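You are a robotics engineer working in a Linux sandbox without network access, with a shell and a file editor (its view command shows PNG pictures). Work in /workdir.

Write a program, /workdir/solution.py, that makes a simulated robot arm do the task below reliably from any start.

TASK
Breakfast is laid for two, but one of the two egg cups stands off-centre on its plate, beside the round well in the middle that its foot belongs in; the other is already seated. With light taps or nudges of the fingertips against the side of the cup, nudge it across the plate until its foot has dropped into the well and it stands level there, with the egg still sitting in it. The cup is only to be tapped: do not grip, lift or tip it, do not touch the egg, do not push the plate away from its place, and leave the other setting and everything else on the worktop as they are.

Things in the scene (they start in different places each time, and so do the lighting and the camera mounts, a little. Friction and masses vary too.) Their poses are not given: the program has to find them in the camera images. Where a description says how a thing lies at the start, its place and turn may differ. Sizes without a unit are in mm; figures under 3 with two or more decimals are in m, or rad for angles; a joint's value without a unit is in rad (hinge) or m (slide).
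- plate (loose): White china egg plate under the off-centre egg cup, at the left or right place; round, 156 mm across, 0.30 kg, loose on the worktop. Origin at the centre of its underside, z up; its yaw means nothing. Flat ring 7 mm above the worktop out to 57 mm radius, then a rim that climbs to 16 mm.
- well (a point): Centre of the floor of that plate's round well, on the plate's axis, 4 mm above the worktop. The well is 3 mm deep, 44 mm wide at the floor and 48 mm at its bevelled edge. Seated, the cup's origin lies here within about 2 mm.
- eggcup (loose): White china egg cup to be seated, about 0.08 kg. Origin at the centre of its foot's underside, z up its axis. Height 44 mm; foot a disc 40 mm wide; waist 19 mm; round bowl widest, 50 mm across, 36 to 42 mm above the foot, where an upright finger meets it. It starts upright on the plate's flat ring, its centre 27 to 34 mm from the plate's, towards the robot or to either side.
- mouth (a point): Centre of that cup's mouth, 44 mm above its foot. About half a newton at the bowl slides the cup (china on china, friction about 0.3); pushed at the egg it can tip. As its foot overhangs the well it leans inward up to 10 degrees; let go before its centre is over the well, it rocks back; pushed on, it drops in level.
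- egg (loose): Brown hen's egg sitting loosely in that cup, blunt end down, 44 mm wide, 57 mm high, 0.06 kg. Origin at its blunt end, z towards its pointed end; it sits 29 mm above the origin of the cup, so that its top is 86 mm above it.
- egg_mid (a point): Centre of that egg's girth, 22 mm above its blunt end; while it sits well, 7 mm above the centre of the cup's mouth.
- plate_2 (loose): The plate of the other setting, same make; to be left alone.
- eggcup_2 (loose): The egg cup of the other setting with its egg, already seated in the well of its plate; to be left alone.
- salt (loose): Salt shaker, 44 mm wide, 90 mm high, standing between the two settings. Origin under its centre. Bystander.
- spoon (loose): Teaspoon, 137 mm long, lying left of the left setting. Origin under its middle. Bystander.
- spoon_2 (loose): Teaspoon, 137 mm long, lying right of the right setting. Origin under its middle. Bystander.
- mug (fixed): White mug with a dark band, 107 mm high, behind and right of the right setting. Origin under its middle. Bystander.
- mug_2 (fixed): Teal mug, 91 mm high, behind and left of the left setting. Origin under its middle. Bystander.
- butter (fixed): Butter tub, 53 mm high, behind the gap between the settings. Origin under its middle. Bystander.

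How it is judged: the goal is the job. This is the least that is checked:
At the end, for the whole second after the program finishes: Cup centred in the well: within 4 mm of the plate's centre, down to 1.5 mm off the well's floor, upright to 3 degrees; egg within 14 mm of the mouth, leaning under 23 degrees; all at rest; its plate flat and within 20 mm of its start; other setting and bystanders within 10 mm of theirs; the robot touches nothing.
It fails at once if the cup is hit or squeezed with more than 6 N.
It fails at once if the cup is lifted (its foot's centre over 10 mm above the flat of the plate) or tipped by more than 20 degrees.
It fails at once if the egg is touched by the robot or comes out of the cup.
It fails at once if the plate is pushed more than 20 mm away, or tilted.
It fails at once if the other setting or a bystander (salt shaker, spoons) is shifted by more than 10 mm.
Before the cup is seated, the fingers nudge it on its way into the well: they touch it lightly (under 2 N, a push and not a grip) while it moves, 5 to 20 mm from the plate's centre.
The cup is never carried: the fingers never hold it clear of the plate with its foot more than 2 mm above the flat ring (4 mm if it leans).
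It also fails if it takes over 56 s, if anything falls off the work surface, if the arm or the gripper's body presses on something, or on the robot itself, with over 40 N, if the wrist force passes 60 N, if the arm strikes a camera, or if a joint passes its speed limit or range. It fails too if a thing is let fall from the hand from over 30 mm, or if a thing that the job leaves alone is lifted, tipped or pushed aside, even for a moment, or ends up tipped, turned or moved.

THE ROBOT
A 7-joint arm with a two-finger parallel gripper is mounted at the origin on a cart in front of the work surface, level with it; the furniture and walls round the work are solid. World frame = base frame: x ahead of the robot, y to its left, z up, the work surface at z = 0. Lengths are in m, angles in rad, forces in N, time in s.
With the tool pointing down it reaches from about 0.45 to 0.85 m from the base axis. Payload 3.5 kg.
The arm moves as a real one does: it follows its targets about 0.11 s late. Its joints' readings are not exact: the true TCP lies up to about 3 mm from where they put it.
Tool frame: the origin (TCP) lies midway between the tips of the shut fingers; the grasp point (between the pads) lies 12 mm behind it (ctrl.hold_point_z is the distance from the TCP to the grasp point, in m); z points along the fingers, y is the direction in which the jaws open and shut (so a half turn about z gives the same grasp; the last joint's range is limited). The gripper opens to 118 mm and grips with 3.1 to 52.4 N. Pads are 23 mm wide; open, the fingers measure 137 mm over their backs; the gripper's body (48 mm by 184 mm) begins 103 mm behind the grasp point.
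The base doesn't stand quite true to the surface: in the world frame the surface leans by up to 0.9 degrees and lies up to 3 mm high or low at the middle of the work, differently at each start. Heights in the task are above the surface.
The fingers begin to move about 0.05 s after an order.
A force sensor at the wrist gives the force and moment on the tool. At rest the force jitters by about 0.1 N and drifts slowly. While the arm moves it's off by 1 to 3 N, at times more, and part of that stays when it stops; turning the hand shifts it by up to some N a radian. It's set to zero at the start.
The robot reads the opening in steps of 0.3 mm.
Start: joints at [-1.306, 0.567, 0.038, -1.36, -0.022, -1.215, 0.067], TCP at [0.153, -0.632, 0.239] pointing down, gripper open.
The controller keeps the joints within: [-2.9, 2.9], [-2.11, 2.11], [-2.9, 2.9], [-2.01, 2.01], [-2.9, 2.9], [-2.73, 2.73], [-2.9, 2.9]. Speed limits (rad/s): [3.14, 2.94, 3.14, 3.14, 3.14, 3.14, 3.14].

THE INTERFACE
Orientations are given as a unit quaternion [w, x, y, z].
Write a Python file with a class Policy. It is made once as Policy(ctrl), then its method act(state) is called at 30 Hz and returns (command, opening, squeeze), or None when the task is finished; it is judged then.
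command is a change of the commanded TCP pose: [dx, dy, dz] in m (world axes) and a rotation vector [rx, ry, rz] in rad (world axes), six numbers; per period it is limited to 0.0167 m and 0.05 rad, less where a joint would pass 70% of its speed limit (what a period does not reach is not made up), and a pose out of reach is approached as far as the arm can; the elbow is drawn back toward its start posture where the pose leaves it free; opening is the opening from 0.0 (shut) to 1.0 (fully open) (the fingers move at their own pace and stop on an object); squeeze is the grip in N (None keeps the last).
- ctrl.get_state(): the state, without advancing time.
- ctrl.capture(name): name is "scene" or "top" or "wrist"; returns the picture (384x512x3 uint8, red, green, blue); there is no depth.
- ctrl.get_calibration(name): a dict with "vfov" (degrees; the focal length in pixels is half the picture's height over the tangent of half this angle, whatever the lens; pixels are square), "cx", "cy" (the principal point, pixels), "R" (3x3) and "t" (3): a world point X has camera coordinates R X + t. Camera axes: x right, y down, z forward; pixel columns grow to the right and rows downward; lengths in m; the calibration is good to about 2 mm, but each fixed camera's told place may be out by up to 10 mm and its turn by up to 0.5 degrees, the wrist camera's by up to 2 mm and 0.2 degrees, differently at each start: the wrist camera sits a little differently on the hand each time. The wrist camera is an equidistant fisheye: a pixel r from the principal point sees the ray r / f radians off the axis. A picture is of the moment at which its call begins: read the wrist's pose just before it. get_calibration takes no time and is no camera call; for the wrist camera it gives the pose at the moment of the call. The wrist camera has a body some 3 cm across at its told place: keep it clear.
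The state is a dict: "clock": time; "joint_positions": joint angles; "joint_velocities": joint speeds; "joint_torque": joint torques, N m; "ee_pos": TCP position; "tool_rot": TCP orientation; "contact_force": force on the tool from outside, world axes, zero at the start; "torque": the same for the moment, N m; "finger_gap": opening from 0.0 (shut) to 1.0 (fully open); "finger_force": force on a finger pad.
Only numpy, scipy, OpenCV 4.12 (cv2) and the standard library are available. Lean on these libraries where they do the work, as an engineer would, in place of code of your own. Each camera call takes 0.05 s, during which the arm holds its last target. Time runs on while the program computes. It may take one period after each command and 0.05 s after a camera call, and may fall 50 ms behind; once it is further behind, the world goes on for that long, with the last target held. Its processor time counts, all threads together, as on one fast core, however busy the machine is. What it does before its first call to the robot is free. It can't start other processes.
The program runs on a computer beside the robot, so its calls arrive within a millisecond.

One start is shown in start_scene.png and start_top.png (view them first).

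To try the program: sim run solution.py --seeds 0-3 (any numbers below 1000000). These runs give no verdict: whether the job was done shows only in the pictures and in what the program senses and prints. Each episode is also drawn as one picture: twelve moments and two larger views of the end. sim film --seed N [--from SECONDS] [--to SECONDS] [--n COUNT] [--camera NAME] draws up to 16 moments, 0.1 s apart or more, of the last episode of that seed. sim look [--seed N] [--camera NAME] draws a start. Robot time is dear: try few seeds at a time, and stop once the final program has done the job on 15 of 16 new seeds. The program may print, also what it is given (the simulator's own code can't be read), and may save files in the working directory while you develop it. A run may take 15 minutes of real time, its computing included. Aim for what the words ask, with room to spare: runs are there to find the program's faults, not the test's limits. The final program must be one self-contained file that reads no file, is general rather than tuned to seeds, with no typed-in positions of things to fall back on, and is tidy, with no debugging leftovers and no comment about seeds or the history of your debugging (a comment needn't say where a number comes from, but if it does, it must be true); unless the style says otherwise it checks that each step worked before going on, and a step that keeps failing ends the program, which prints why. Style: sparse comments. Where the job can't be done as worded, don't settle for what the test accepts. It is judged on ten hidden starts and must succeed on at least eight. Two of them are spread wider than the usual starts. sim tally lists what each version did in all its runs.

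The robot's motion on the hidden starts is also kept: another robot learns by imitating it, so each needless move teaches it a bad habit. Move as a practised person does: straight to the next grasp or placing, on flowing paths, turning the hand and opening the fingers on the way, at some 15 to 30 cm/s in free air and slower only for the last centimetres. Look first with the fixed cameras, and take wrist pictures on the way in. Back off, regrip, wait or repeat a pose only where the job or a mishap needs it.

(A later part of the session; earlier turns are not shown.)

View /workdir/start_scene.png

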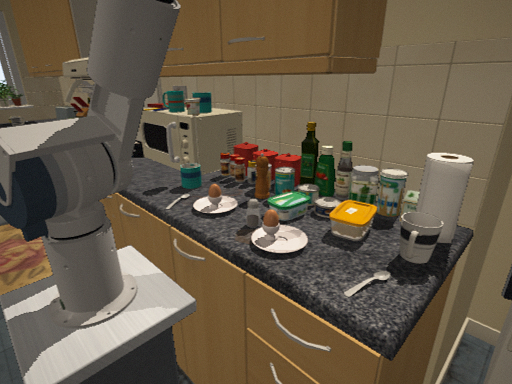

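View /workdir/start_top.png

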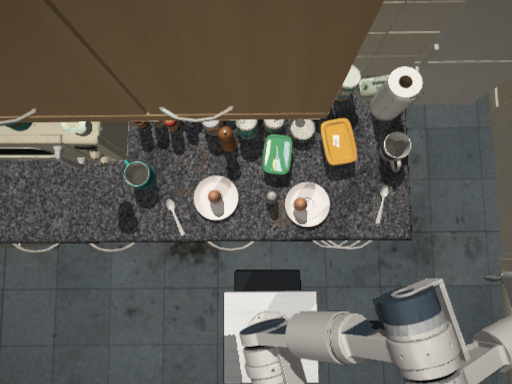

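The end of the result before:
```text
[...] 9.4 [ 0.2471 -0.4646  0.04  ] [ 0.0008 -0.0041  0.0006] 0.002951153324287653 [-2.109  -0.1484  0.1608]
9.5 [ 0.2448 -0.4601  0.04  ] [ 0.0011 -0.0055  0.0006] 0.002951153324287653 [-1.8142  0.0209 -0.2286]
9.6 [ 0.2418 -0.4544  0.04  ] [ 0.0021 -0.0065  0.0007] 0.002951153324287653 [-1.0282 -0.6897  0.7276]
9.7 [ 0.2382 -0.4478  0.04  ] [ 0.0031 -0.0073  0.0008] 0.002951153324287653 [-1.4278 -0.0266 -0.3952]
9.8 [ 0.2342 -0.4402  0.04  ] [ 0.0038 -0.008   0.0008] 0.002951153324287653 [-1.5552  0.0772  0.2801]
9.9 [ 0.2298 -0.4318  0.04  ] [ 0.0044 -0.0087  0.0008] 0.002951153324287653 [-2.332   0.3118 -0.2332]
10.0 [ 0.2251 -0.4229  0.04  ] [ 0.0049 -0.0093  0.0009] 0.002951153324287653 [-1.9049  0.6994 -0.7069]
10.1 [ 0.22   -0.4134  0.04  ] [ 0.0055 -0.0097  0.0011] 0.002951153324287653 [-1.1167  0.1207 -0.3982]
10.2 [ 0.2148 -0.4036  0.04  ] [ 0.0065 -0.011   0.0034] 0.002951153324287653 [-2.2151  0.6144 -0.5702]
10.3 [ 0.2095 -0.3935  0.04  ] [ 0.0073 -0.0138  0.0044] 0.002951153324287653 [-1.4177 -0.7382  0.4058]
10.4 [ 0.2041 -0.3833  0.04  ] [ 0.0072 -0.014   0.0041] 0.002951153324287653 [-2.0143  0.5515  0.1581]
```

```bash
cd /workdir; cat > solution.py <<'E'
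"""Nudge the off-centre egg cup into the well of its plate.

The overhead camera picks the setting, the wrist camera measures plate and egg. The open hand comes
down round the cup and the tip of the rear finger alone nudges its bowl; the other finger never
touches it. That keeps both fingers over the plate and the wrist within the arm's inner reach.
"""
from dataclasses import dataclass

import cv2
import numpy as np
from scipy.interpolate import BSpline
from scipy.optimize import least_squares
from scipy.spatial.transform import Rotation

UP = np.array([0.0, 0.0, 1.0])

PLATE_RADIUS, RIM_HEIGHT = 0.078, 0.016
BOWL_RADIUS, BOWL_HEIGHT = 0.025, 0.043
EGG_RADIUS, EGG_POINT = 0.022, 0.035
EGG_HEIGHT_ON_RING, EGG_HEIGHT_SEATED = 0.058, 0.055

FULL_GAP, GAP = 0.118, 0.094
PAD_ABOVE_TIP = 0.009
HAND_LENGTH, EASY_REACH = 0.34, 0.50
PERIOD, ARM_LAG, TRIM_GAIN = 1 / 30, 0.11, 2.5

FREE_SPEED, NUDGE_SPEED, ACCELERATION = 0.28, 0.02, 0.5
CLEAR_HEIGHT = 0.115
STANDOFF = 0.009
FOLLOW_THROUGH = 0.004


class Failure(Exception):
    pass


def unit(v):
    return v / np.linalg.norm(v, axis=-1, keepdims=True)


def level(v):
    return v * [1.0, 1.0, 0.0]


def ring(count):
    angle = np.linspace(0, 2 * np.pi, count, endpoint=False)
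    return np.column_stack([np.cos(angle), np.sin(angle), np.zeros(count)])


def smoothstep(u):
    u = np.clip(u, 0.0, 1.0)
    return u * u * (3 - 2 * u)


class View:
    """One picture with its camera model."""

    def __init__(self, image, calibration, fisheye):
        self.image = image.astype(np.float32)
        self.fisheye = fisheye
        self.R, self.t = np.asarray(calibration["R"]), np.asarray(calibration["t"])
        self.eye = -self.R.T @ self.t
        self.focal = image.shape[0] / 2 / np.tan(np.radians(calibration["vfov"]) / 2)
        self.principal = np.array([calibration["cx"], calibration["cy"]])

    def project(self, points):
        p = points @ self.R.T + self.t
        radial = np.linalg.norm(p[..., :2], axis=-1, keepdims=True) + 1e-12
        angle = np.arctan2(radial, p[..., 2:])
        return self.principal + self.focal * p[..., :2] / radial * (angle if self.fisheye else np.tan(angle))

    def colours(self, points):
        pixels = self.project(points).astype(np.float32)
        return cv2.remap(self.image, pixels, None, cv2.INTER_LINEAR)

    def at_height(self, points, z):
        rays = points - self.eye
        return self.eye + rays * (z - self.eye[2]) / rays[..., 2:]


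def grid(centre, half_x, half_y, cell):
    xs, ys = np.arange(-half_x, half_x, cell), np.arange(-half_y, half_y, cell)
    return centre + np.stack(np.broadcast_arrays(xs[:, None], ys[None, :], 0.0), -1)


def whiteness(rgb):
    return np.log(rgb.min(-1) + 10)


def brownness(rgb):
    return (rgb[..., 0] - rgb[..., 2]) / (rgb[..., 0] + rgb[..., 2] + 10)


def plate_candidates(view, centre, half_x, half_y, count):
    """The places that look most like a bright disc of the plate's size."""
    cell, band = 0.003, 0.015
    reach = PLATE_RADIUS + band
    points = grid(centre, half_x + reach, half_y + reach, cell)
    steps = np.arange(-round(reach / cell), round(reach / cell) + 1) * cell
    beyond = np.hypot(steps[:, None], steps[None, :]) - PLATE_RADIUS
    inner, outer = (-band < beyond) & (beyond < 0), (0 < beyond) & (beyond < band)
    score = cv2.filter2D(whiteness(view.colours(points)), -1, inner / inner.sum() - outer / outer.sum())
    score[(np.abs(points - centre)[..., :2] > [half_x, half_y]).any(-1)] = -np.inf
    found = []
    for _ in range(count):
        found.append(points[np.unravel_index(score.argmax(), score.shape)])
        score[np.linalg.norm(points - found[-1], axis=-1) < 1.5 * PLATE_RADIUS] = -np.inf
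    return found


def steepest_fall(profiles, offsets):
    """For each row, the offset at which it falls fastest, and by how much."""
    fall = -cv2.Sobel(cv2.GaussianBlur(profiles, (7, 1), 1.2), -1, 1, 0, ksize=1)
    rows, peak = np.arange(len(fall)), fall[:, 1:-1].argmax(1) + 1
    before, top, after = (fall[rows, peak + k] for k in (-1, 0, 1))
    shift = np.clip(0.5 * (after - before) / np.maximum(2 * top - before - after, 1e-6), -0.5, 0.5)
    return offsets[peak] + shift * (offsets[1] - offsets[0]), top


def fit_plate(view, centre):
    """Centre of the plate's rim from its outline, or None. Only a close view also tells its height."""
    spokes = ring(120)
    pixel = np.linalg.norm(centre - view.eye) / view.focal
    free = 3 if view.fisheye else 2
    for span in (max(0.007, 3 * pixel), 3 * pixel):
        offsets = np.arange(-span, span, pixel / 2)
        colours = view.colours(centre + spokes[:, None] * (PLATE_RADIUS + offsets)[:, None])
        offset, _ = steepest_fall(colours.min(-1), offsets)
        edge = centre + spokes * (PLATE_RADIUS + offset)[:, None]

        def misfit(x):
            c = np.r_[x, centre[free:]]
            return (np.linalg.norm(view.at_height(edge, c[2]) - c, axis=1) - PLATE_RADIUS) / pixel

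        fit = least_squares(misfit, centre[:free], loss="cauchy", f_scale=0.5, x_scale=pixel, max_nfev=20)
        centre = np.r_[fit.x, centre[free:]]
    return centre if np.mean(np.abs(fit.fun) < 0.8) > 0.45 else None


def spot_egg(view, plate):
    """Rough centre of the egg on a plate, or None."""
    cell = 0.002
    centre = plate + (EGG_HEIGHT_ON_RING - RIM_HEIGHT) * UP
    points = grid(centre, 0.07, 0.07, cell)
    brown = cv2.GaussianBlur(brownness(view.colours(points)), (0, 0), 1.0) > 0.27
    depth = cv2.distanceTransform(brown.astype(np.uint8), cv2.DIST_L2, 5) * cell
    depth[np.linalg.norm(points - centre, axis=-1) > 0.055] = 0
    if not 0.6 * EGG_RADIUS < depth.max() < 1.5 * EGG_RADIUS:
        return None
    return points[depth > 0.9 * depth.max()].mean(0)


def egg_outline(view, centre):
    spokes = ring(72)
    pixel = np.linalg.norm(centre - view.eye) / view.focal
    offsets = np.arange(0.5 * EGG_RADIUS, 2.0 * EGG_RADIUS, pixel / 2)
    radius, _ = steepest_fall(brownness(view.colours(centre + spokes[:, None] * offsets[:, None])), offsets)
    return unit(centre + spokes * radius[:, None] - view.eye), pixel


def egg_misfit(eye, rays, centre):
    """How far each ray passes outside the egg: a half ball below its girth, a half spheroid above."""
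    squash = np.array([1.0, 1.0, EGG_RADIUS / EGG_POINT])
    nearest = []
    for scale in (1.0, squash):
        origin, direction = (eye - centre) * scale, unit(rays * scale)
        nearest.append(origin - direction * (direction @ origin)[:, None])
    point = np.where(nearest[0][:, 2:] < 0, *nearest)
    return np.linalg.norm(point, axis=1) - EGG_RADIUS, point[:, 2]


def fit_egg(view, centre):
    """Centre of the egg's girth from its outline above the cup, or None."""
    rays, pixel = egg_outline(view, centre)
    rays = rays[egg_misfit(view.eye, rays, centre)[1] > -0.007]
    fit = least_squares(lambda x: egg_misfit(view.eye, rays, np.r_[x, centre[2]])[0] / pixel,
                        centre[:2], loss="cauchy", x_scale=pixel, max_nfev=20)
    return np.r_[fit.x, centre[2]] if np.mean(np.abs(fit.fun) * pixel < max(pixel, 0.0015)) > 0.6 else None


@dataclass
class Setting:
    plate: np.ndarray
    egg: np.ndarray

    @property
    def offset(self):
        return level(self.egg - self.plate)

    @property
    def worktop(self):
        return self.plate[2] - RIM_HEIGHT


def measure(view, guess):
    plate = fit_plate(view, guess)
    egg = None if plate is None else spot_egg(view, plate)
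    if egg is None:
        return None
    off_centre = np.linalg.norm(level(egg - plate))
    height = np.interp(off_centre, [0.003, 0.02], [EGG_HEIGHT_SEATED, EGG_HEIGHT_ON_RING])
    egg = fit_egg(view, view.at_height(egg, plate[2] - RIM_HEIGHT + height))
    return None if egg is None else Setting(plate, egg)


def hand_rotation(push, side, back, roll):
    """Jaws along the push, fingers leaning back from the egg and rolled about the push."""
    upright = Rotation.from_matrix(np.column_stack([np.cross(side * push, -UP), side * push, -UP]))
    return Rotation.from_rotvec(roll * push) * Rotation.from_rotvec(back * np.cross(push, UP)) * upright


def choose_tilt(pad, push, side):
    """Lean back from the egg and roll outward as far as the arm's inner reach asks and allows."""
    def cost(tilt):
        wrist = pad + hand_rotation(push, side, *tilt).apply([0, side * GAP / 2, -HAND_LENGTH])
        cramped = max(0.0, EASY_REACH - np.hypot(*wrist[:2]))
        return [cramped / HAND_LENGTH, 0.5 * (tilt[0] - 0.14), 0.3 * tilt[1]]

    return least_squares(cost, [0.1, 0.0], bounds=([0.02, -0.3], [0.15, 0.3])).x


class Path:
    """A smooth curve guided by control points, measured by length."""

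    def __init__(self, points):
        degree = min(3, len(points) - 1)
        knots = np.r_[[0] * degree, np.linspace(0, 1, len(points) - degree + 1), [1] * degree]
        self.points = BSpline(knots, np.array(points), degree)(np.linspace(0, 1, 400))
        self.lengths = np.r_[0, np.cumsum(np.linalg.norm(np.diff(self.points, axis=0), axis=1))]
        self.length = self.lengths[-1]

    def at(self, distance):
        return np.array([np.interp(distance, self.lengths, axis) for axis in self.points.T])

    def last_above(self, z):
        return self.lengths[np.flatnonzero(self.points[:, 2] >= z)[-1]]


def arc_round_base(start, end):
    """Control points from start to end that keep their distance from the robot's base."""
    radius = np.hypot(*start[:2]), np.hypot(*end[:2])
    bearing = np.arctan2(start[1], start[0]), np.arctan2(end[1], end[0])
    count = 2 + int(abs(bearing[1] - bearing[0]) / 0.25)
    r, a = np.linspace(*radius, count), np.linspace(*bearing, count)
    return list(np.column_stack([r * np.cos(a), r * np.sin(a), np.linspace(start[2], end[2], count)]))


class Policy:
    def __init__(self, ctrl):
        self.ctrl = ctrl
        self.state = ctrl.get_state()
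        self.tcp, self.rotation = self.measured_pose()
        self.history = [(self.state["clock"], self.tcp, self.rotation)]
        self.dt = PERIOD
        self.speed = 0.0
        self.side = 1
        self.script = self.run()

    def act(self, state):
        self.dt = np.clip(state["clock"] - self.state["clock"], PERIOD, 3 * PERIOD)
        self.state = state
        try:
            pad, rotation = next(self.script)
        except StopIteration:
            return None
        except Failure as failure:
            print(f"Stopped: {failure}")
            return None
        return self.command(pad - rotation.apply(self.pad_in_hand), rotation), GAP / FULL_GAP, None

    def command(self, tcp, rotation):
        """The step to the next pose, plus a trim for what the arm has missed of the earlier ones."""
        then = self.state["clock"] - ARM_LAG
        times, places, turns = zip(*self.history)
        place, turn = self.measured_pose()
        misses = np.hstack([np.array(places) - place, (Rotation.concatenate(turns) * turn.inv()).as_rotvec()])
        miss = np.array([np.interp(then, times, axis) for axis in misses.T])
        step = np.r_[tcp - self.tcp, (rotation * self.rotation.inv()).as_rotvec()]
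        self.tcp, self.rotation = tcp, rotation
        self.history = self.history[-7:] + [(self.ctrl.get_state()["clock"] + PERIOD, tcp, rotation)]
        return step + TRIM_GAIN * PERIOD * miss

    def measured_pose(self):
        return np.array(self.state["ee_pos"]), Rotation.from_quat(self.state["tool_rot"], scalar_first=True)

    @property
    def pad_in_hand(self):
        return np.array([0.0, -self.side * GAP / 2, -PAD_ABOVE_TIP])

    @property
    def pad(self):
        return self.tcp + self.rotation.apply(self.pad_in_hand)

    @property
    def measured_pad(self):
        place, turn = self.measured_pose()
        return place + turn.apply(self.pad_in_hand)

    def advance(self, remaining, top_speed, end_speed=0.0):
        """The distance to cover in this period, speeding up and braking gently."""
        braking = np.sqrt(end_speed ** 2 + ACCELERATION * max(remaining, 0.0))
        self.speed = min(self.speed + ACCELERATION * self.dt, top_speed, braking)
        return min(self.speed * self.dt, max(remaining, 0.0))

    def view(self, name):
        calibration = self.ctrl.get_calibration(name)
        return View(self.ctrl.capture(name), calibration, fisheye=name == "wrist")

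    def survey(self):
        for _ in range(3):
            view = self.view("top")
            guesses = plate_candidates(view, np.array([0.55, 0.0, RIM_HEIGHT]), 0.25, 0.5, 3)
            settings = [s for s in (measure(view, guess) for guess in guesses) if s]
            settings = [s for s in settings if np.linalg.norm(s.offset) > 0.012]
            if settings:
                return max(settings, key=lambda s: np.linalg.norm(s.offset))
        raise Failure("the overhead camera shows no plate with an off-centre egg cup")

    def look(self):
        view = self.view("wrist")
        seen = measure(view, plate_candidates(view, self.setting.plate, 0.04, 0.04, 1)[0])
        if seen:
            self.setting = seen
        return seen

    def behind_cup(self, push, distance):
        place = level(self.setting.egg) - (BOWL_RADIUS + distance) * push
        return place + (self.setting.worktop + BOWL_HEIGHT) * UP

    def approach(self):
        push = -unit(self.setting.offset)
        self.side = 1 if np.cross(UP, push) @ [0.8, -0.6, 0.0] > 0 else -1
        planned = self.behind_cup(push, STANDOFF)
        tilt = choose_tilt(planned, push, self.side)
        rise = CLEAR_HEIGHT - BOWL_HEIGHT
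        above = planned - 0.008 * push + rise * UP
        path = Path(arc_round_base(self.pad, above + 0.07 * UP)
                    + [above + 0.02 * UP, above - 0.02 * UP, planned - 0.008 * push, planned])
        gate = path.last_above(above[2])
        start_rotation = self.rotation
        pictures = [gate - 0.13, gate - 0.04, gate + 0.03]
        aim = eased = np.r_[planned, push]
        done, located = 0.0, False
        while done < path.length:
            if pictures and done >= pictures[0]:
                pictures.pop(0)
                if self.look():
                    located = True
                    push = -unit(self.setting.offset)
                    aim = np.r_[self.behind_cup(push, STANDOFF), push]
            if done >= gate and not located:
                raise Failure("the wrist camera does not find the plate and the egg")
            eased = eased + (aim - eased) * min(1.0, self.dt / 0.15)
            done += self.advance(path.length - done, FREE_SPEED, NUDGE_SPEED)
            turn = hand_rotation(unit(eased[3:]), self.side, *tilt) * start_rotation.inv()
            rotation = Rotation.from_rotvec(turn.as_rotvec() * smoothstep(done / max(gate - 0.06, 0.01)))
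            yield path.at(done) + eased[:3] - planned, rotation * start_rotation
        self.push = push

    def nudge(self):
        push = self.push
        tick = 0
        while True:
            if tick % 5 == 0:
                self.look()
            tick += 1
            remaining = (self.setting.plate - self.pad) @ push - BOWL_RADIUS + FOLLOW_THROUGH
            if remaining < 1e-4:
                break
            yield self.pad + self.advance(remaining, NUDGE_SPEED) * push, self.rotation

    def move(self, points, speed):
        path, done = Path([self.pad] + points), 0.0
        while done < path.length - 1e-5:
            done += self.advance(path.length - done, speed)
            yield path.at(done), self.rotation

    def pause(self, seconds):
        end = self.state["clock"] + seconds
        while self.state["clock"] < end:
            yield self.pad, self.rotation

    def run(self):
        self.setting = self.survey()
        yield from self.approach()
        yield from self.nudge()
        yield from self.pause(0.3)
        self.look()
        yield from self.move([self.pad - 0.012 * self.push], 0.03)
        yield from self.pause(0.3)
        self.look()
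        yield from self.move([self.pad + 0.09 * UP], FREE_SPEED)
        yield from self.pause(0.2)
        self.look()
E
cat > tail.py <<'E'

import pickle, time
_P=Policy
class Policy(_P):
    def __init__(s,ctrl):
        s.pics=[]; s.log=[]; s.key=None; super().__init__(ctrl)
    def view(s,name):
        st=s.ctrl.get_state(); cal=s.ctrl.get_calibration(name); img=s.ctrl.capture(name)
        if s.key is None: s.key=int(img.astype(np.int64).sum()); print('key',s.key)
        s.pics.append(dict(name=name,img=img,cal=cal,st=st,guess=getattr(getattr(s,'setting',None),'plate',None),side=s.side))
        return View(img,cal,name=='wrist')
    def look(s,*a,**k):
        t=time.process_time(); r=super().look(*a,**k); t=time.process_time()-t
        s.pics[-1]['res']=r and (r.plate,r.egg)
        if r:
            n=getattr(s,'push',None); n=-unit(r.offset) if n is None else n; l=np.cross(UP,n); p=s.measured_pad-r.plate; s.pics[-1]['push']=n
            print('t=%.2f plate %s egg al %.1f lat %.1f | pad al %.1f lat %.1f z %.1f  cpu %d'%(s.state['clock'],np.round(r.plate*1e3,1),r.offset@n*1e3,r.offset@l*1e3,p@n*1e3+25,p@l*1e3,p[2]*1e3+16,t*1e3))
        else: print('t=%.2f none'%s.state['clock'])
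        return r
    def act(s,st):
        r=super().act(st)
        s.log.append((st,s.tcp,s.rotation.as_quat(),None if r is None else r[0]))
        if r is None:
            print('q',np.round(st['joint_positions'],2))
            pickle.dump((s.log,s.pics),open('d/run_%d.pkl'%s.key,'wb'))
        return r
E
cat > t1.py <<'E'
import pickle,glob,os,time
from solution import *
np.set_printoptions(precision=3,suppress=True)
for f in sorted(glob.glob('d/start_*.pkl'),key=os.path.getmtime):
    d=pickle.load(open(f,'rb')); t=time.time(); v=View(*d['top'],False)
    ss=[measure(v,g) for g in plate_candidates(v,np.array([.55,0,RIM_HEIGHT]),.25,.5,3)]; t=time.time()-t
    s=max([s for s in ss if s],key=lambda s:np.linalg.norm(s.offset)); push=-unit(s.offset); side= 1 if np.cross(UP, push) @ [0.8, -0.6, 0.0] > 0 else -1
    pad=s.egg-0.034*push; tilt=choose_tilt(pad,push,side); w=pad+hand_rotation(push,side,*tilt).apply([0,side*GAP/2,-.34])
    print(f[8:16],[None if s is None else (s.plate[:2],(s.offset[:2]*1e3).round(1)) for s in ss],'dir %d'%np.degrees(np.arctan2(push[1],push[0])),np.degrees(tilt).round(),'rw %.3f'%np.hypot(*w[:2]),'%d ms'%(t*1e3))
E
python3 t1.py
```

```text
Traceback (most recent call last):
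  File "/workdir/t1.py", line 7, in <module>
    s=max([s for s in ss if s],key=lambda s:np.linalg.norm(s.offset)); push=-unit(s.offset); side= 1 if np.cross(UP, push) @ [0.8, -0.6, 0.0] > 0 else -1
ValueError: max() iterable argument is empty
```

```bash
cd /workdir; cat > t2.py <<'E'
import pickle,glob,os,time
from solution import *
import solution
np.set_printoptions(precision=3,suppress=True,linewidth=200)
d=pickle.load(open('d/start_61156020.pkl','rb'));v=View(*d['top'],False)
ls=solution.least_squares
def spy(*a,**k):
    r=ls(*a,**k); print('  ',r.x,np.percentile(r.fun,[5,25,50,75,95]),r.nfev); return r
solution.least_squares=spy
for g in plate_candidates(v,np.array([.55,0,RIM_HEIGHT]),.25,.5,3):
    print(g); p=fit_plate(v,g); print(p)
    if p is not None:
        e=spot_egg(v,p); print(e)
        if e is not None: print(fit_egg(v,e))
E
python3 t2.py
```

```text
[0.423 0.115 0.016]
   [0.423 0.115] [-0.05   0.084  0.159  0.252  0.398] 4
   [0.423 0.115] [-0.046  0.084  0.159  0.245  0.395] 3
[0.423 0.115 0.016]
None
[ 0.456 -0.209  0.016]
   [ 0.457 -0.21 ] [-0.106 -0.003  0.088  0.173  0.301] 7
   [ 0.457 -0.21 ] [-0.119 -0.01   0.075  0.159  0.303] 3
[ 0.457 -0.21   0.016]
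None
[ 0.636 -0.005  0.016]
   [ 0.637 -0.003] [-2.779 -1.614 -0.862  0.361  1.366] 17
   [ 0.639 -0.005] [-2.364 -1.559 -0.631  0.403  1.612] 15
None
```

```bash
cd /workdir; cat > t2.py <<'E'
import pickle,glob,os,time
from solution import *
np.set_printoptions(precision=2,suppress=True,linewidth=200)
for f in sorted(glob.glob('d/start_*.pkl'),key=os.path.getmtime)[:4]:
  d=pickle.load(open(f,'rb'));v=View(*d['top'],False)
  p=fit_plate(v,plate_candidates(v,np.array([.55,0,RIM_HEIGHT]),.25,.5,1)[0])
  pts=grid(p+.042*UP,.07,.07,.002); c=v.colours(pts); b=brownness(c); i,j=np.unravel_index(cv2.GaussianBlur(b,(0,0),5).argmax(),b.shape); print(b[i,max(j-16,0):j+16]); print(c[i,max(j-16,0):j+16].T.astype(int))
E
python3 t2.py
```

```text
[0.05 0.05 0.05 0.06 0.08 0.14 0.28 0.3  0.3  0.3  0.3  0.3  0.3  0.3  0.29 0.28 0.27 0.26 0.25 0.27 0.28 0.29 0.29 0.29 0.3  0.28 0.23 0.14 0.07 0.05 0.05 0.05]
[[136 136 134 129 118 109 103 117 134 147 160 173 184 196 206 215 224 230 233 229 225 220 214 206 196 188 182 197 213 224 228 228]
 [134 133 130 125 112  95  75  83  95 104 113 123 132 141 150 159 168 178 183 174 167 162 157 151 141 139 142 173 204 219 225 225]
 [122 122 120 114 100  80  56  61  69  76  83  90  96 103 110 118 126 134 139 129 123 120 116 110 102 104 112 148 184 201 207 206]]
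[0.03 0.03 0.04 0.07 0.1  0.14 0.26 0.34 0.34 0.34 0.33 0.33 0.33 0.33 0.32 0.32 0.32 0.32 0.32 0.33 0.33 0.34 0.34 0.34 0.34 0.32 0.25 0.15 0.08 0.05 0.04 0.03]
[[245 243 232 216 208 194 157 149 164 176 186 195 204 210 214 217 219 218 214 208 200 190 178 164 146 131 122 139 171 210 238 243]
 [244 242 230 211 195 171 119 102 113 122 131 138 144 149 152 155 157 157 154 148 141 133 124 113 100  92  94 122 165 207 236 242]
 [231 228 212 188 170 145  90  71  78  85  90  95 100 104 107 109 110 110 107 102  97  92  86  78  69  65  72 102 145 187 218 228]]
[0.03 0.02 0.02 0.04 0.14 0.24 0.29 0.29 0.28 0.28 0.26 0.24 0.23 0.22 0.26 0.28 0.29 0.29 0.29 0.3  0.3  0.3  0.3  0.3  0.3  0.24 0.15 0.09 0.05 0.06 0.06 0.06]
[[240 245 246 238 203 187 188 199 210 218 226 233 235 233 220 210 201 193 184 175 164 154 143 132 119 119 137 173 206 138 101 104]
 [235 241 241 229 173 143 136 144 153 161 171 183 186 186 167 154 146 139 132 125 117 109 101  93  84  89 116 158 197 131  95  98]
 [226 233 234 219 152 113 102 107 115 121 130 141 146 146 127 115 108 103  98  93  87  80  75  69  62  71 100 144 184 123  88  91]]
[-0.02 -0.02 -0.02 -0.    0.05  0.16  0.3   0.29  0.27  0.24  0.22  0.2   0.17  0.17  0.19  0.22  0.25  0.27  0.29  0.3   0.31  0.31  0.31  0.31  0.32  0.18  0.05  0.01  0.    0.04  0.02 -0.01]
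[[240 240 237 228 207 202 208 222 233 235 237 237 237 237 237 236 236 232 227 216 202 187 171 153 134 138 153 200 200 138 147 180]
 [245 245 241 227 192 168 150 166 181 192 202 211 218 220 211 201 191 181 170 158 145 133 121 108  93 112 143 198 201 135 146 183]
 [250 250 246 230 185 146 109 121 132 141 150 157 166 168 159 149 139 131 123 114 105  95  87  77  67  95 137 196 198 128 142 184]]
```

```bash
cd /workdir; python3 - <<'E'
s=open('solution.py').read()
a=s.index("    brown = cv2.GaussianBlur(brownness"); b=s.index("    depth = cv2.distance")
s=s[:a]+"""    brown = cv2.GaussianBlur(brownness(view.colours(points)), (0, 0), 1.0)
    brown = brown > np.median(brown) + 0.12
"""+s[b:]
open('solution.py','w').write(s)
E
python3 t1.py
```

```text
61156020 [(array([0.423, 0.115]), array([-6.1, 32. ])), (array([ 0.457, -0.21 ]), array([ 0.1, -1.4])), None] dir -79 [ 9. -8.] rw 0.496 44 ms
57016710 [(array([0.497, 0.154]), array([0.5, 0.1])), (array([ 0.474, -0.132]), array([ -6.1, -26.6])), None] dir 77 [8. 0.] rw 0.500 40 ms
59504032 [(array([ 0.42 , -0.308]), array([-27.4,  -7.4])), (array([0.446, 0.207]), array([-0.3, -0.4])), None] dir 15 [7. 2.] rw 0.498 37 ms
61722983 [(array([ 0.412, -0.213]), array([ 0.4, -0.6])), (array([0.437, 0.251]), array([ 0.3, 30.7])), None] dir -90 [8. 0.] rw 0.540 36 ms
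61606882 [(array([0.493, 0.238]), array([-5.5, 31.2])), (array([ 0.436, -0.095]), array([-0. , -1.3])), None] dir -80 [8. 0.] rw 0.569 36 ms
57963838 [(array([0.441, 0.313]), array([ 0.3, -0.8])), (array([ 0.421, -0.214]), array([-20.7,  25. ])), None] dir -50 [  1. -13.] rw 0.487 35 ms
53323382 [(array([0.438, 0.158]), array([-25.4,  10.9])), (array([ 0.418, -0.117]), array([ 0.5, -0.6])), None] dir -23 [  5. -12.] rw 0.492 36 ms
51610242 [(array([0.48 , 0.253]), array([-0.6, -0.8])), (array([ 0.474, -0.145]), array([-16. ,  25.2])), None] dir -57 [ 5. -8.] rw 0.494 34 ms
61355206 [(array([ 0.469, -0.206]), array([ 0.2, -0.5])), (array([0.426, 0.162]), array([-21.3, -21.3])), None] dir 45 [ 1. 17.] rw 0.484 37 ms
63539213 [(array([ 0.478, -0.318]), array([ 0.8, -0.9])), (array([0.458, 0.195]), array([-12.4,  30.8])), None] dir -67 [8. 0.] rw 0.504 36 ms
60142984 [(array([0.547, 0.19 ]), array([0.4, 0.5])), (array([ 0.493, -0.159]), array([-22.1, -20.8])), None] dir 43 [8. 2.] rw 0.499 37 ms
58583876 [(array([0.461, 0.15 ]), array([12.7, 29.2])), (array([ 0.47 , -0.186]), array([ 0.3, -0.1])), None] dir -113 [8. 0.] rw 0.532 35 ms
```

```bash
cd /workdir; cat solution.py tail.py > dbg.py; sim run dbg.py --seeds 0
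```

```text
seed 0: ran (10.37 s)
  peaks (forces smoothed over 0.04 s; joint_speed as a share of its limit): {'wrist_N': 2.2, 'joint_speed': 0.29}
  printed:
    key 61156162
    t=3.38 plate [415.9 111.   20.7] egg al -33.3 lat 0.0 | pad al 47.3 lat 40.8 z 188.2  cpu 11
    t=3.70 plate [416.4 111.3  19.7] egg al -32.9 lat -0.0 | pad al -31.8 lat 10.6 z 176.4  cpu 9
    t=4.05 plate [416.4 111.5  19.5] egg al -32.6 lat 0.0 | pad al -48.1 lat 2.1 z 106.0  cpu 11
    t=4.53 plate [416.3 111.6  19.5] egg al -32.6 lat -0.5 | pad al -44.1 lat -0.1 z 44.5  cpu 12
    t=4.75 plate [416.3 111.6  19.4] egg al -32.5 lat -0.6 | pad al -38.4 lat -0.2 z 41.6  cpu 13
    t=4.97 plate [416.2 111.5  19.4] egg al -32.7 lat -0.6 | pad al -34.9 lat -0.2 z 41.8  cpu 13
    t=5.18 plate [416.2 111.5  19.3] egg al -29.9 lat -0.8 | pad al -31.7 lat -0.2 z 42.0  cpu 13
    t=5.40 plate [416.1 111.5  19.5] egg al -24.3 lat -1.0 | pad al -26.7 lat 0.1 z 42.3  cpu 9
    t=5.62 plate [416.1 111.5  19.5] egg al -18.4 lat -0.9 | pad al -21.3 lat -0.2 z 42.3  cpu 13
    t=5.83 plate [416.  111.5  19.4] egg al -11.7 lat -1.9 | pad al -17.2 lat 0.1 z 42.8  cpu 10
    t=6.05 plate [416.  111.6  19.6] egg al -5.7 lat -2.2 | pad al -13.3 lat 0.3 z 42.7  cpu 13
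    t=6.27 plate [416.  111.7  19.8] egg al -3.9 lat -2.0 | pad al -9.1 lat 0.4 z 42.6  cpu 10
    t=6.48 plate [415.9 111.7  19.5] egg al -0.9 lat -1.9 | pad al -4.8 lat 0.5 z 42.9  cpu 14
    t=6.70 plate [415.9 111.7  19.7] egg al 2.3 lat -1.8 | pad al -0.6 lat 0.6 z 42.8  cpu 13
    t=7.12 plate [415.9 111.7  19.8] egg al 6.8 lat -1.5 | pad al 4.0 lat 0.6 z 42.6  cpu 11
    t=7.87 plate [415.9 111.7  19.7] egg al 2.4 lat 0.0 | pad al -7.9 lat 0.4 z 42.9  cpu 9
    t=9.02 plate [415.7 111.7  19.5] egg al 2.2 lat -0.0 | pad al -6.2 lat 0.8 z 133.2  cpu 10
    q [ 0.59  0.48 -0.26 -1.93 -0.02 -0.91  0.13]
seed 0 drawn, picture: /workdir/pics/film_14_0.png
1 run
```

View /workdir/pics/film_14_0.png

```bash
cd /workdir; cat > show.py <<'E'
import pickle,sys
from solution import *
log,pics=pickle.load(open('d/run_%s.pkl'%sys.argv[1],'rb'))
pics=[p for p in pics if p['name']=='wrist']
idx=[int(a) for a in sys.argv[2:]]
L=[]
for i in idx:
    p=pics[i]; v=View(p['img'],p['cal'],True)
    c=p['res'][0] if p.get('res') else p['guess']
    u=v.project(c+.015*UP).astype(int); h=75
    im=cv2.copyMakeBorder(p['img'],200,200,200,200,0)[u[1]+200-h:u[1]+200+h,u[0]+200-h:u[0]+200+h]
    im=cv2.resize(im,None,fx=4,fy=4,interpolation=cv2.INTER_CUBIC); cv2.putText(im,'%.2f'%p['st']['clock'],(5,25),0,.8,(255,0,0),2); L.append(im)
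while len(L)%3: L.append(L[0]*0)
cv2.imwrite('w.png',np.vstack([np.hstack(L[i:i+3]) for i in range(0,len(L),3)])[...,::-1])
E
python3 show.py 61156162 4 7 9 10 12 13 14 15 16
```

View /workdir/w.png

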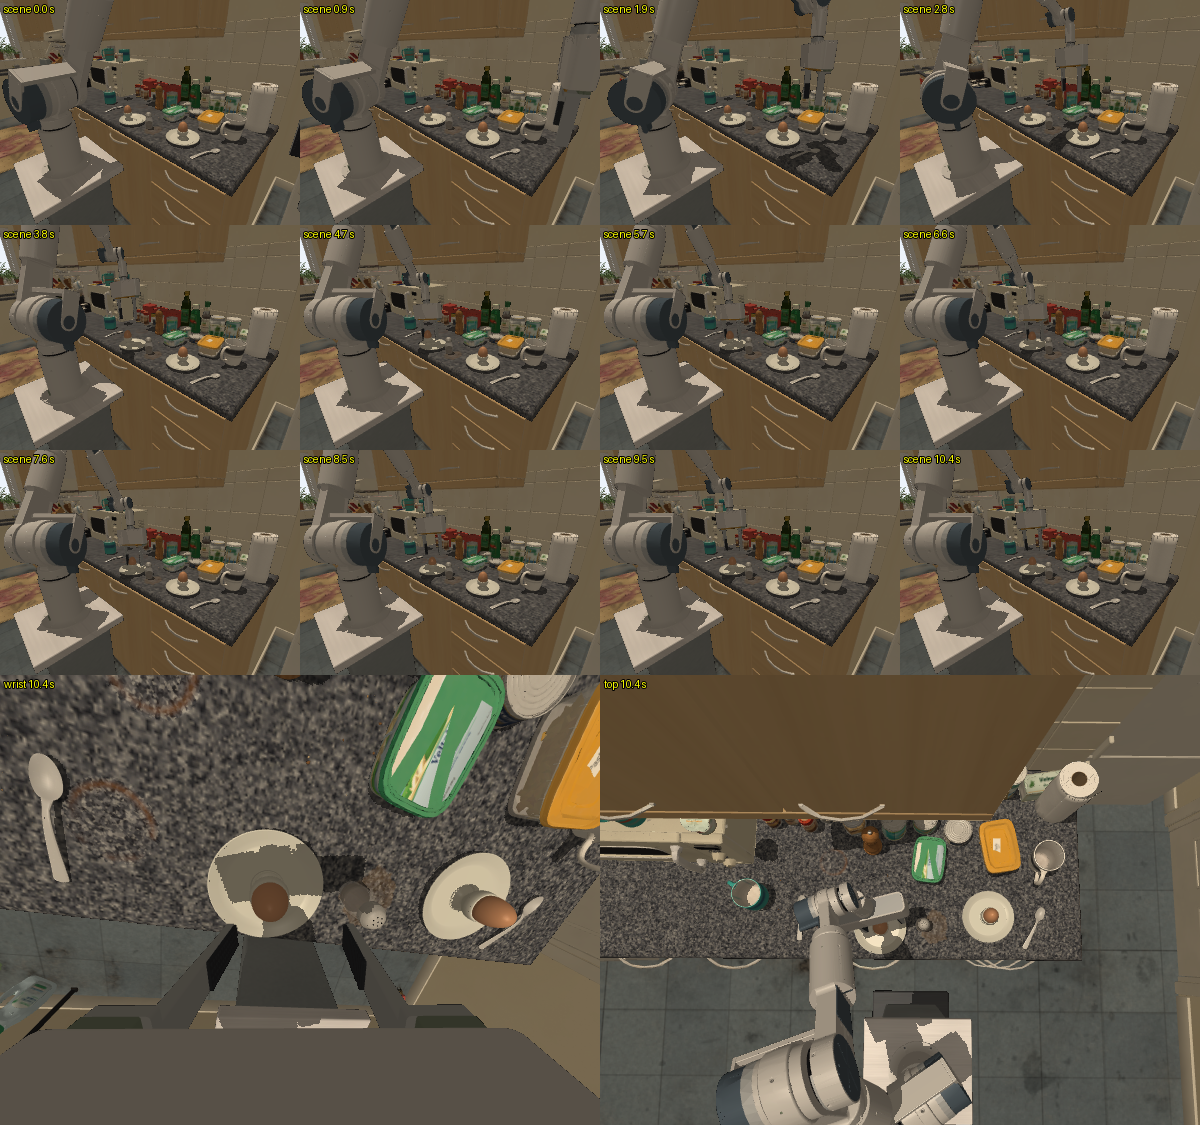

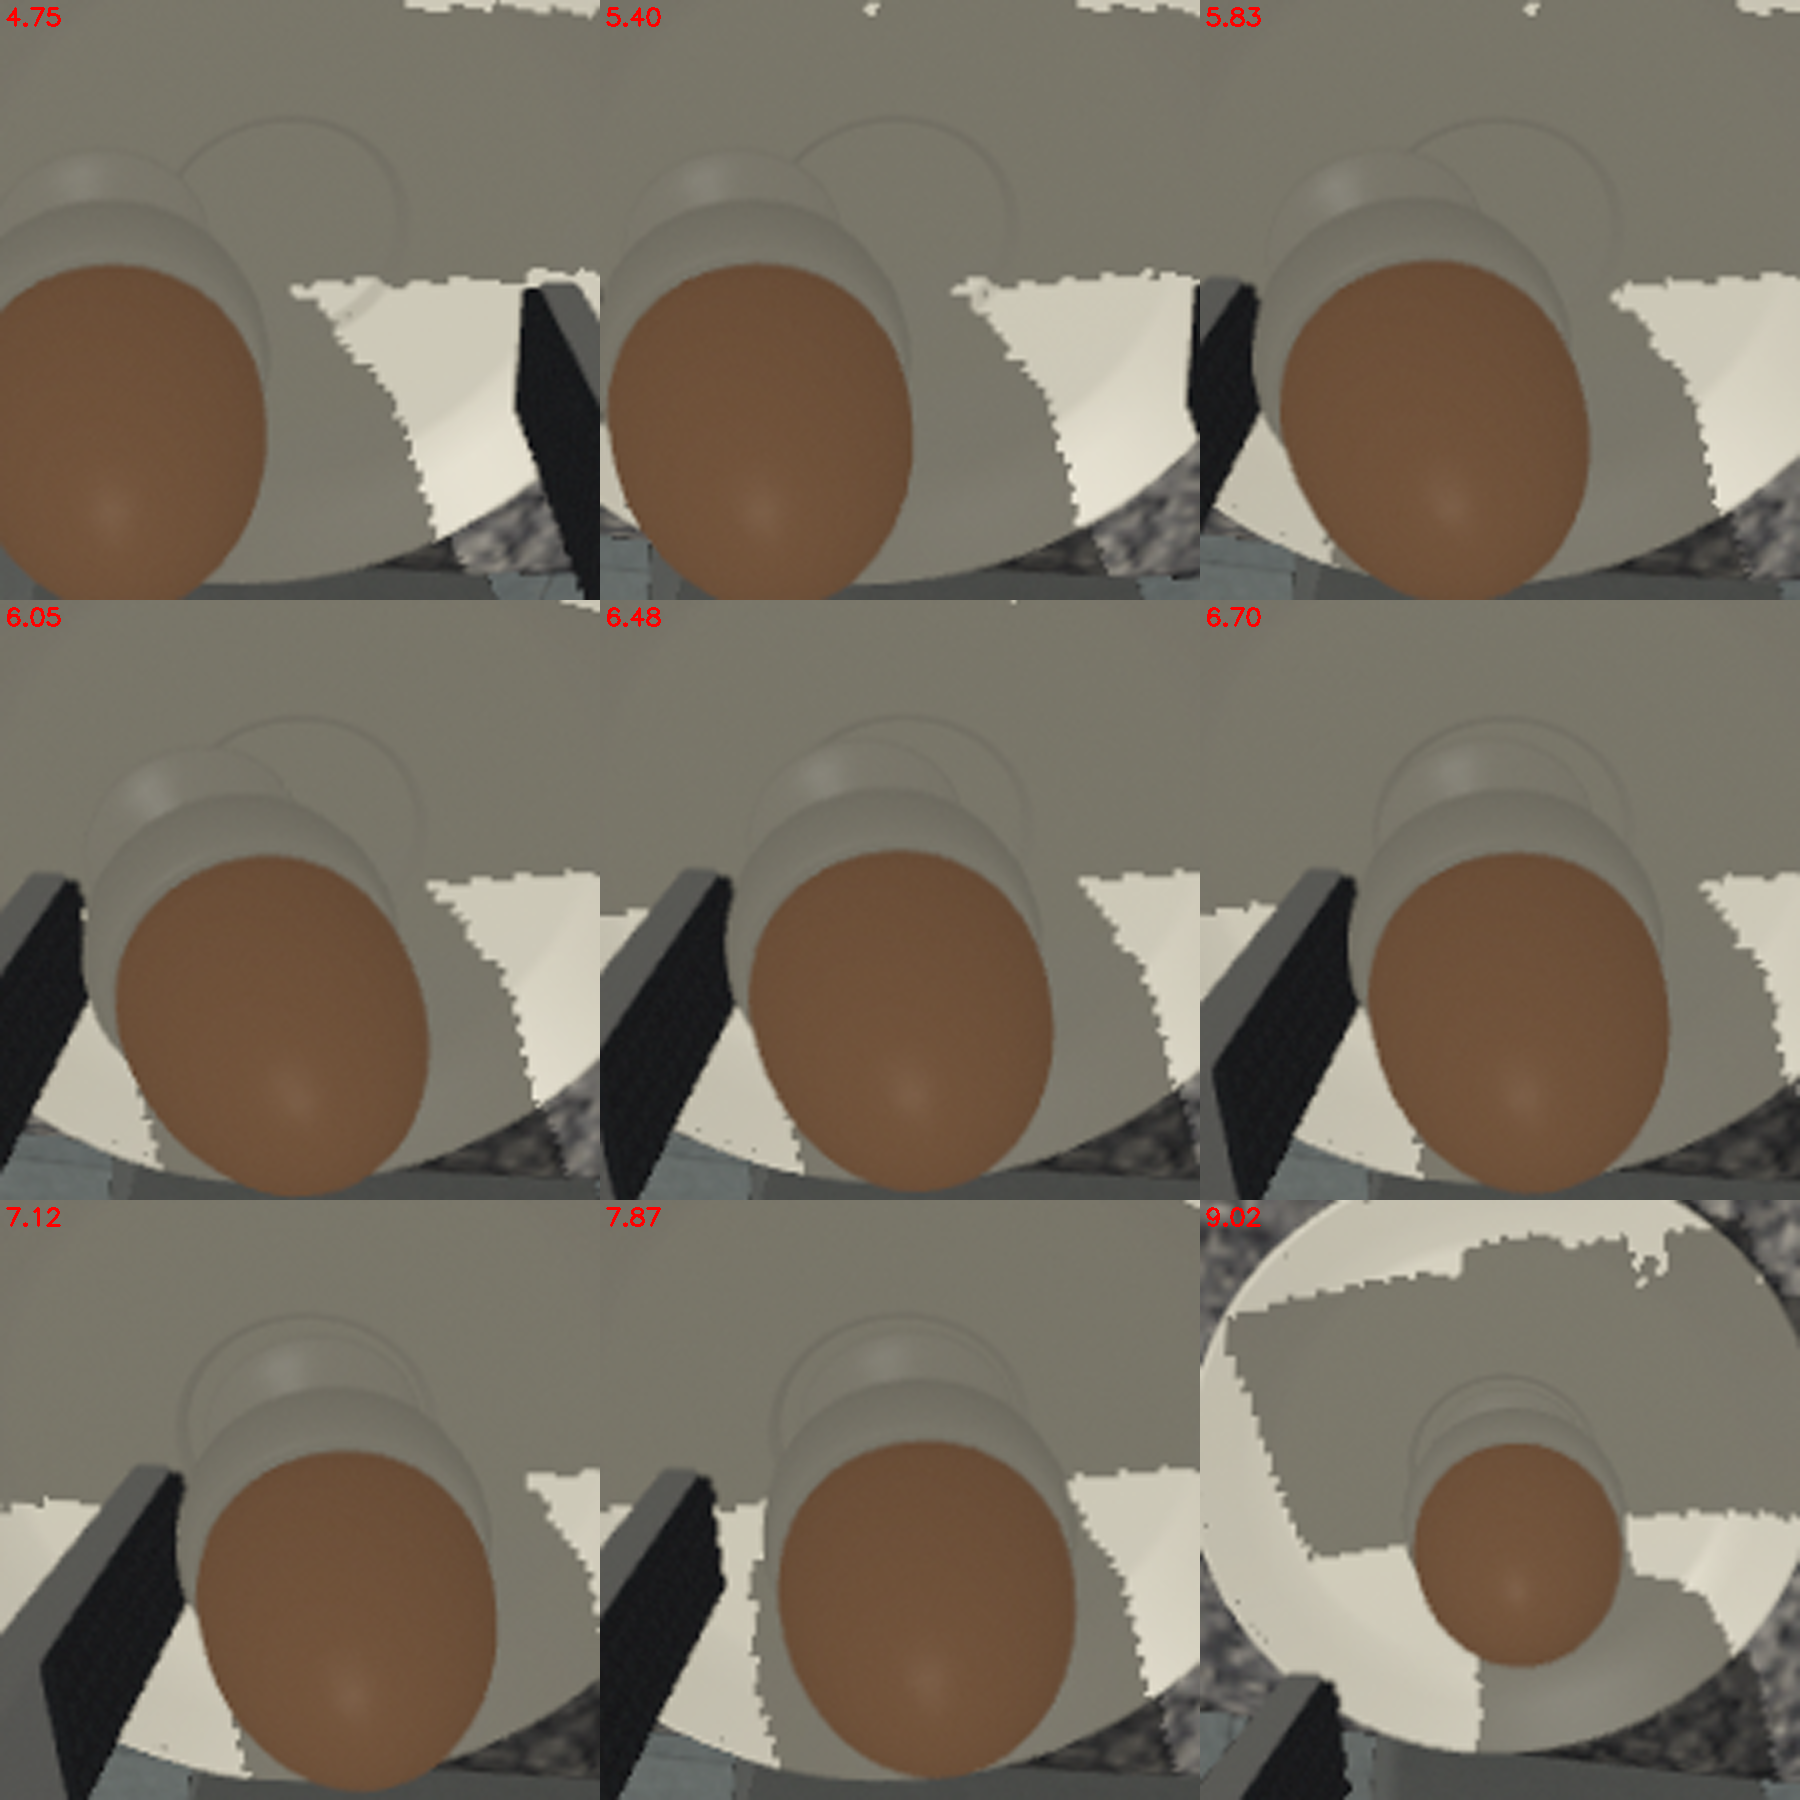

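```bash
cd /workdir; cat > lean.py <<'E'
import pickle,sys
from solution import *
np.set_printoptions(precision=1,suppress=True,linewidth=200)
def fit5(p):
    v=View(p['img'],p['cal'],True); pl,e=p['res']; n=p['push']; l=np.cross(UP,n)
    rays,px=egg_outline(v,e); rays=rays[egg_misfit(v.eye,rays,e)[1]>-0.005]
    def f(x):
        R=Rotation.from_rotvec(x[3]*l+x[4]*n).inv()
        return np.r_[egg_misfit(R.apply(v.eye-x[:3]),R.apply(rays),np.zeros(3))[0]/px,x[4]*5]
    r=least_squares(f,np.r_[e,0,0],loss='cauchy',x_scale=[px]*3+[.02]*2)
    d=r.x[:3]-pl
    return d@n*1e3,d@l*1e3,d[2]*1e3+16,np.degrees(r.x[3]),np.degrees(r.x[4]),r.fun.std()
if __name__=='__main__':
  for k in sys.argv[1:]:
    log,pics=pickle.load(open('d/run_%s.pkl'%k,'rb'))
    for p in pics:
        if p.get('res'): print('%.2f al %.1f lat %.1f z %.1f lean %.1f side %.1f rms %.2f'%(p['st']['clock'],*fit5(p)))
    t=np.array([l[0]['clock'] for l in log]);P=np.array([l[0]['ee_pos'] for l in log])
    print(np.linalg.norm(np.diff(P,axis=0),axis=1)/np.diff(t)*1e3)
E
python3 lean.py 61156162
mkdir -p looks; time (for s in $(seq 12 111); do f=$(sim look --seed $s --camera top | sed 's/picture: //'); mv $f looks/$s.png; done)
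cat > screen.py <<'E'
import pickle,glob
from solution import *
np.set_printoptions(precision=3,suppress=True)
cal=pickle.load(open('d/start_61156020.pkl','rb'))['top'][1]
for k in range(12,112):
    v=View(cv2.imread('looks/%d.png'%k)[...,::-1],cal,False)
    ss=[measure(v,g) for g in plate_candidates(v,np.array([.55,0,RIM_HEIGHT]),.25,.5,3)]
    ok=[s for s in ss if s]
    if not ok: print(k,'NONE');continue
    s=max(ok,key=lambda s:np.linalg.norm(s.offset)); push=-unit(s.offset)
    print(k,len(ok),s.plate[:2],'r %.3f'%np.hypot(*s.plate[:2]),'off',[round(np.linalg.norm(s.offset)*1e3) for s in ok],'rel %d'%np.degrees(np.arctan2(push[1],push[0])-np.arctan2(s.plate[1],s.plate[0])))
E
python3 screen.py
```

```text
3.38 al -34.7 lat -2.4 z 52.8 lean -3.3 side 2.0 rms 0.11
3.70 al -32.9 lat -1.3 z 54.9 lean 0.2 side 0.1 rms 0.11
4.05 al -32.7 lat -0.8 z 56.5 lean 1.3 side 0.5 rms 0.11
4.53 al -32.6 lat -0.3 z 57.8 lean 0.5 side 1.6 rms 0.14
4.75 al -32.6 lat -0.3 z 58.2 lean 0.4 side 0.8 rms 0.11
4.97 al -32.7 lat -0.2 z 58.1 lean 0.4 side 1.2 rms 0.17
5.18 al -30.1 lat -0.3 z 58.2 lean 1.1 side 1.3 rms 0.16
5.40 al -24.8 lat -0.4 z 58.3 lean 4.0 side 1.0 rms 0.15
5.62 al -19.0 lat -0.6 z 57.8 lean 5.3 side 1.9 rms 0.14
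5.83 al -13.0 lat -0.4 z 57.8 lean 9.6 side 2.1 rms 0.15
6.05 al -7.4 lat -0.4 z 57.8 lean 12.9 side 1.0 rms 0.11
6.27 al -5.1 lat -0.5 z 56.6 lean 9.2 side 1.6 rms 0.16
6.48 al -1.8 lat -0.6 z 56.2 lean 7.7 side 2.4 rms 0.13
6.70 al 1.7 lat -1.1 z 55.6 lean 5.5 side 2.5 rms 0.13
7.12 al 6.2 lat -1.6 z 55.3 lean 5.8 side 2.7 rms 0.15
7.87 al 2.3 lat -0.6 z 54.5 lean 1.0 side 0.4 rms 0.11
9.02 al 2.1 lat -1.1 z 52.7 lean 1.8 side 0.1 rms 0.12
[  0.1   0.3   2.7  27.7  57.7  80.4  99.  117.9 136.8 154.5 170.4 186.8 201.  214.7 227.1 239.  250.9 260.1 253.  249.2 248.9 249.3 258.7 268.3 274.9 276.8 278.5 277.5 276.1 275.9 275.2 273.5 273.7
 272.9 272.3 272.2 271.7 270.9 271.1 271.1 270.1 271.4 270.5 270.7 271.2 271.3 270.4 271.1 271.6 270.7 271.4 271.5 270.7 271.8 271.6 270.8 272.1 272.  271.7 272.1 272.6 272.2 272.8 273.2 272.6 273.6
 273.8 273.1 274.1 274.4 273.5 274.7 274.8 273.8 275.4 274.9 274.8 275.2 275.8 274.6 275.8 275.7 275.  275.8 276.2 274.8 276.2 276.2 275.2 276.2 275.1 272.9 271.5 270.  267.3 266.7 264.5 262.6 274.8
 281.8 262.3 171.8 177.6 255.4 310.3 330.  326.8 296.  221.2 143.4 163.2 236.7 271.3 276.5 259.9 236.7 217.1 179.4 112.3 114.8 157.9 169.6 165.5 149.  127.7 109.5  96.3  85.2  76.7  68.1  49.3  25.
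  14.3  15.1  19.6  20.8  12.8  10.9  14.4  19.4  18.9  11.    8.5  12.9  17.8  23.3  18.9  18.   24.   31.   32.5  20.8  15.7  19.5  24.7  23.6  14.1  11.4  17.   22.4  22.5  12.3  10.1  16.   22.4
  22.9  13.9  11.5  17.4  23.2  23.7  14.1  11.7  17.9  23.6  23.9  14.5  12.2  17.9  23.6  24.   14.5  12.   15.4  15.9  12.2   6.2   2.    0.5   0.4   0.4   0.2   0.5   1.4   5.   17.3  25.   30.3
  34.1  36.1  37.9  38.5  36.9  34.3  27.   17.7  10.1  13.4  16.1  14.1  10.9   8.2   5.4  10.4  12.   31.5  50.9  73.4  96.9 119.3 139.  156.9 170.2 175.7 174.9 168.2 157.5 147.2 136.2 125.  118.4
 111.  102.7  94.1  84.2  74.1  64.3  54.   44.2  34.   23.3  12.7   5.5   3.3   2.7]
12 2 [ 0.431 -0.291] r 0.521 off [1, 32] rel -57
13 2 [ 0.519 -0.119] r 0.532 off [35, 1] rel -17
14 2 [ 0.503 -0.15 ] r 0.525 off [32, 2] rel 114
15 2 [0.501 0.157] r 0.525 off [35, 0] rel -112
16 2 [ 0.442 -0.271] r 0.518 off [32, 0] rel 6
17 2 [0.503 0.235] r 0.555 off [2, 28] rel -42
18 2 [ 0.497 -0.116] r 0.511 off [27, 1] rel -62
19 2 [ 0.489 -0.288] r 0.568 off [33, 1] rel -39
20 2 [ 0.497 -0.281] r 0.570 off [1, 30] rel 24
21 2 [0.531 0.139] r 0.549 off [1, 31] rel -83
22 2 [ 0.465 -0.144] r 0.487 off [1, 31] rel 47
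23 2 [0.551 0.202] r 0.587 off [2, 29] rel -115
24 2 [ 0.522 -0.147] r 0.542 off [0, 34] rel 46
25 2 [0.538 0.137] r 0.555 off [27, 2] rel -60
26 2 [0.52  0.241] r 0.573 off [28, 1] rel 4
27 2 [ 0.47  -0.114] r 0.484 off [1, 33] rel -23
28 2 [0.504 0.257] r 0.565 off [32, 1] rel -87
29 2 [0.431 0.235] r 0.490 off [1, 28] rel -53
30 2 [0.535 0.285] r 0.606 off [0, 31] rel -11
31 2 [ 0.498 -0.292] r 0.578 off [1, 28] rel 31
32 2 [ 0.467 -0.182] r 0.501 off [1, 29] rel 3
33 2 [ 0.423 -0.289] r 0.512 off [30, 1] rel -7
34 2 [0.471 0.185] r 0.506 off [1, 35] rel -16
35 2 [ 0.432 -0.134] r 0.453 off [35, 1] rel 100
36 2 [0.416 0.236] r 0.478 off [27, 1] rel -50
37 2 [ 0.45  -0.132] r 0.469 off [1, 29] rel 72
38 2 [0.473 0.182] r 0.507 off [29, 1] rel -16
39 2 [ 0.512 -0.144] r 0.532 off [0, 31] rel -8
40 2 [ 0.484 -0.271] r 0.555 off [1, 33] rel -80
41 2 [0.481 0.315] r 0.575 off [31, 1] rel 18
42 2 [0.504 0.255] r 0.565 off [1, 29] rel 25
43 2 [0.464 0.191] r 0.502 off [1, 31] rel 55
44 2 [0.534 0.194] r 0.568 off [1, 31] rel 72
45 2 [0.498 0.288] r 0.575 off [32, 1] rel 25
46 2 [0.471 0.273] r 0.544 off [32, 1] rel -6
47 2 [0.53  0.225] r 0.576 off [29, 0] rel -92
48 2 [0.517 0.297] r 0.596 off [28, 1] rel 25
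49 2 [0.497 0.248] r 0.556 off [27, 1] rel 3
50 2 [0.52  0.118] r 0.533 off [29, 1] rel 75
51 2 [ 0.466 -0.224] r 0.517 off [29, 2] rel -12
52 2 [ 0.468 -0.174] r 0.499 off [32, 1] rel -74
53 2 [ 0.509 -0.167] r 0.536 off [32, 1] rel 106
54 2 [ 0.494 -0.265] r 0.560 off [1, 33] rel 23
55 2 [ 0.513 -0.256] r 0.573 off [29, 1] rel -13
56 2 [0.505 0.209] r 0.547 off [29, 1] rel 26
57 2 [0.453 0.222] r 0.504 off [2, 28] rel -55
58 2 [ 0.448 -0.222] r 0.500 off [32, 1] rel -37
59 2 [ 0.461 -0.144] r 0.483 off [2, 33] rel 17
60 2 [ 0.443 -0.133] r 0.463 off [0, 30] rel 114
61 2 [ 0.498 -0.117] r 0.511 off [33, 1] rel 66
62 2 [ 0.45  -0.249] r 0.514 off [1, 28] rel -14
63 2 [ 0.45  -0.143] r 0.473 off [0, 33] rel 18
64 2 [ 0.406 -0.217] r 0.461 off [27, 0] rel 6
65 2 [ 0.472 -0.078] r 0.478 off [0, 27] rel -16
66 2 [ 0.499 -0.266] r 0.566 off [0, 33] rel 30
67 2 [ 0.505 -0.328] r 0.602 off [34, 0] rel 10
68 2 [0.42  0.323] r 0.530 off [1, 28] rel -1
69 2 [0.448 0.159] r 0.475 off [1, 32] rel 10
70 2 [0.508 0.228] r 0.557 off [2, 31] rel 73
71 2 [0.479 0.138] r 0.499 off [27, 0] rel -22
72 2 [ 0.498 -0.129] r 0.515 off [32, 1] rel -67
73 2 [ 0.436 -0.25 ] r 0.503 off [2, 34] rel 119
74 2 [ 0.462 -0.235] r 0.519 off [32, 1] rel 56
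75 2 [0.493 0.16 ] r 0.518 off [27, 2] rel 20
76 2 [0.468 0.109] r 0.481 off [31, 1] rel 33
77 2 [ 0.455 -0.183] r 0.491 off [33, 1] rel 10
78 2 [ 0.422 -0.176] r 0.457 off [32, 0] rel 85
79 2 [ 0.441 -0.128] r 0.459 off [30, 1] rel -55
80 2 [ 0.416 -0.183] r 0.455 off [27, 2] rel 29
81 2 [ 0.5   -0.232] r 0.552 off [1, 27] rel 32
82 2 [ 0.448 -0.139] r 0.469 off [1, 29] rel 120
83 2 [0.482 0.212] r 0.527 off [32, 1] rel -55
84 2 [0.411 0.179] r 0.449 off [1, 34] rel 53
85 2 [ 0.472 -0.18 ] r 0.505 off [31, 0] rel 33
86 2 [0.476 0.136] r 0.495 off [1, 30] rel -43
87 2 [ 0.44  -0.242] r 0.502 off [1, 28] rel 2
88 2 [ 0.41  -0.263] r 0.487 off [1, 27] rel 41
89 2 [ 0.445 -0.07 ] r 0.451 off [1, 27] rel -46
90 2 [0.463 0.22 ] r 0.513 off [1, 27] rel -19
91 2 [0.461 0.308] r 0.554 off [32, 2] rel -51
92 2 [ 0.474 -0.282] r 0.552 off [27, 1] rel -3
93 2 [ 0.481 -0.285] r 0.559 off [26, 1] rel 32
94 2 [ 0.472 -0.181] r 0.505 off [0, 33] rel -75
95 2 [ 0.464 -0.306] r 0.555 off [1, 30] rel 13
96 2 [0.469 0.108] r 0.481 off [1, 28] rel -9
97 2 [0.42  0.101] r 0.431 off [1, 32] rel 78
98 2 [ 0.442 -0.14 ] r 0.463 off [1, 28] rel -19
99 2 [ 0.427 -0.118] r 0.443 off [1, 32] rel 91
100 2 [0.497 0.253] r 0.558 off [2, 27] rel -127
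101 2 [ 0.475 -0.267] r 0.545 off [1, 27] rel 16
102 2 [0.516 0.09 ] r 0.524 off [1, 29] rel -70
103 2 [ 0.427 -0.286] r 0.514 off [30, 1] rel 69
104 2 [0.452 0.175] r 0.484 off [34, 0] rel -85
105 2 [0.517 0.235] r 0.568 off [1, 29] rel -18
106 2 [ 0.433 -0.206] r 0.480 off [2, 25] rel -4
107 2 [0.432 0.18 ] r 0.467 off [0, 31] rel 38
108 2 [0.535 0.23 ] r 0.583 off [1, 31] rel -47
109 2 [ 0.449 -0.279] r 0.528 off [1, 32] rel 10
110 2 [ 0.468 -0.242] r 0.526 off [1, 29] rel 19
111 2 [0.44  0.102] r 0.452 off [29, 0] rel -5

real	4m44.281s
user	0m2.821s
sys	0m0.809s
```

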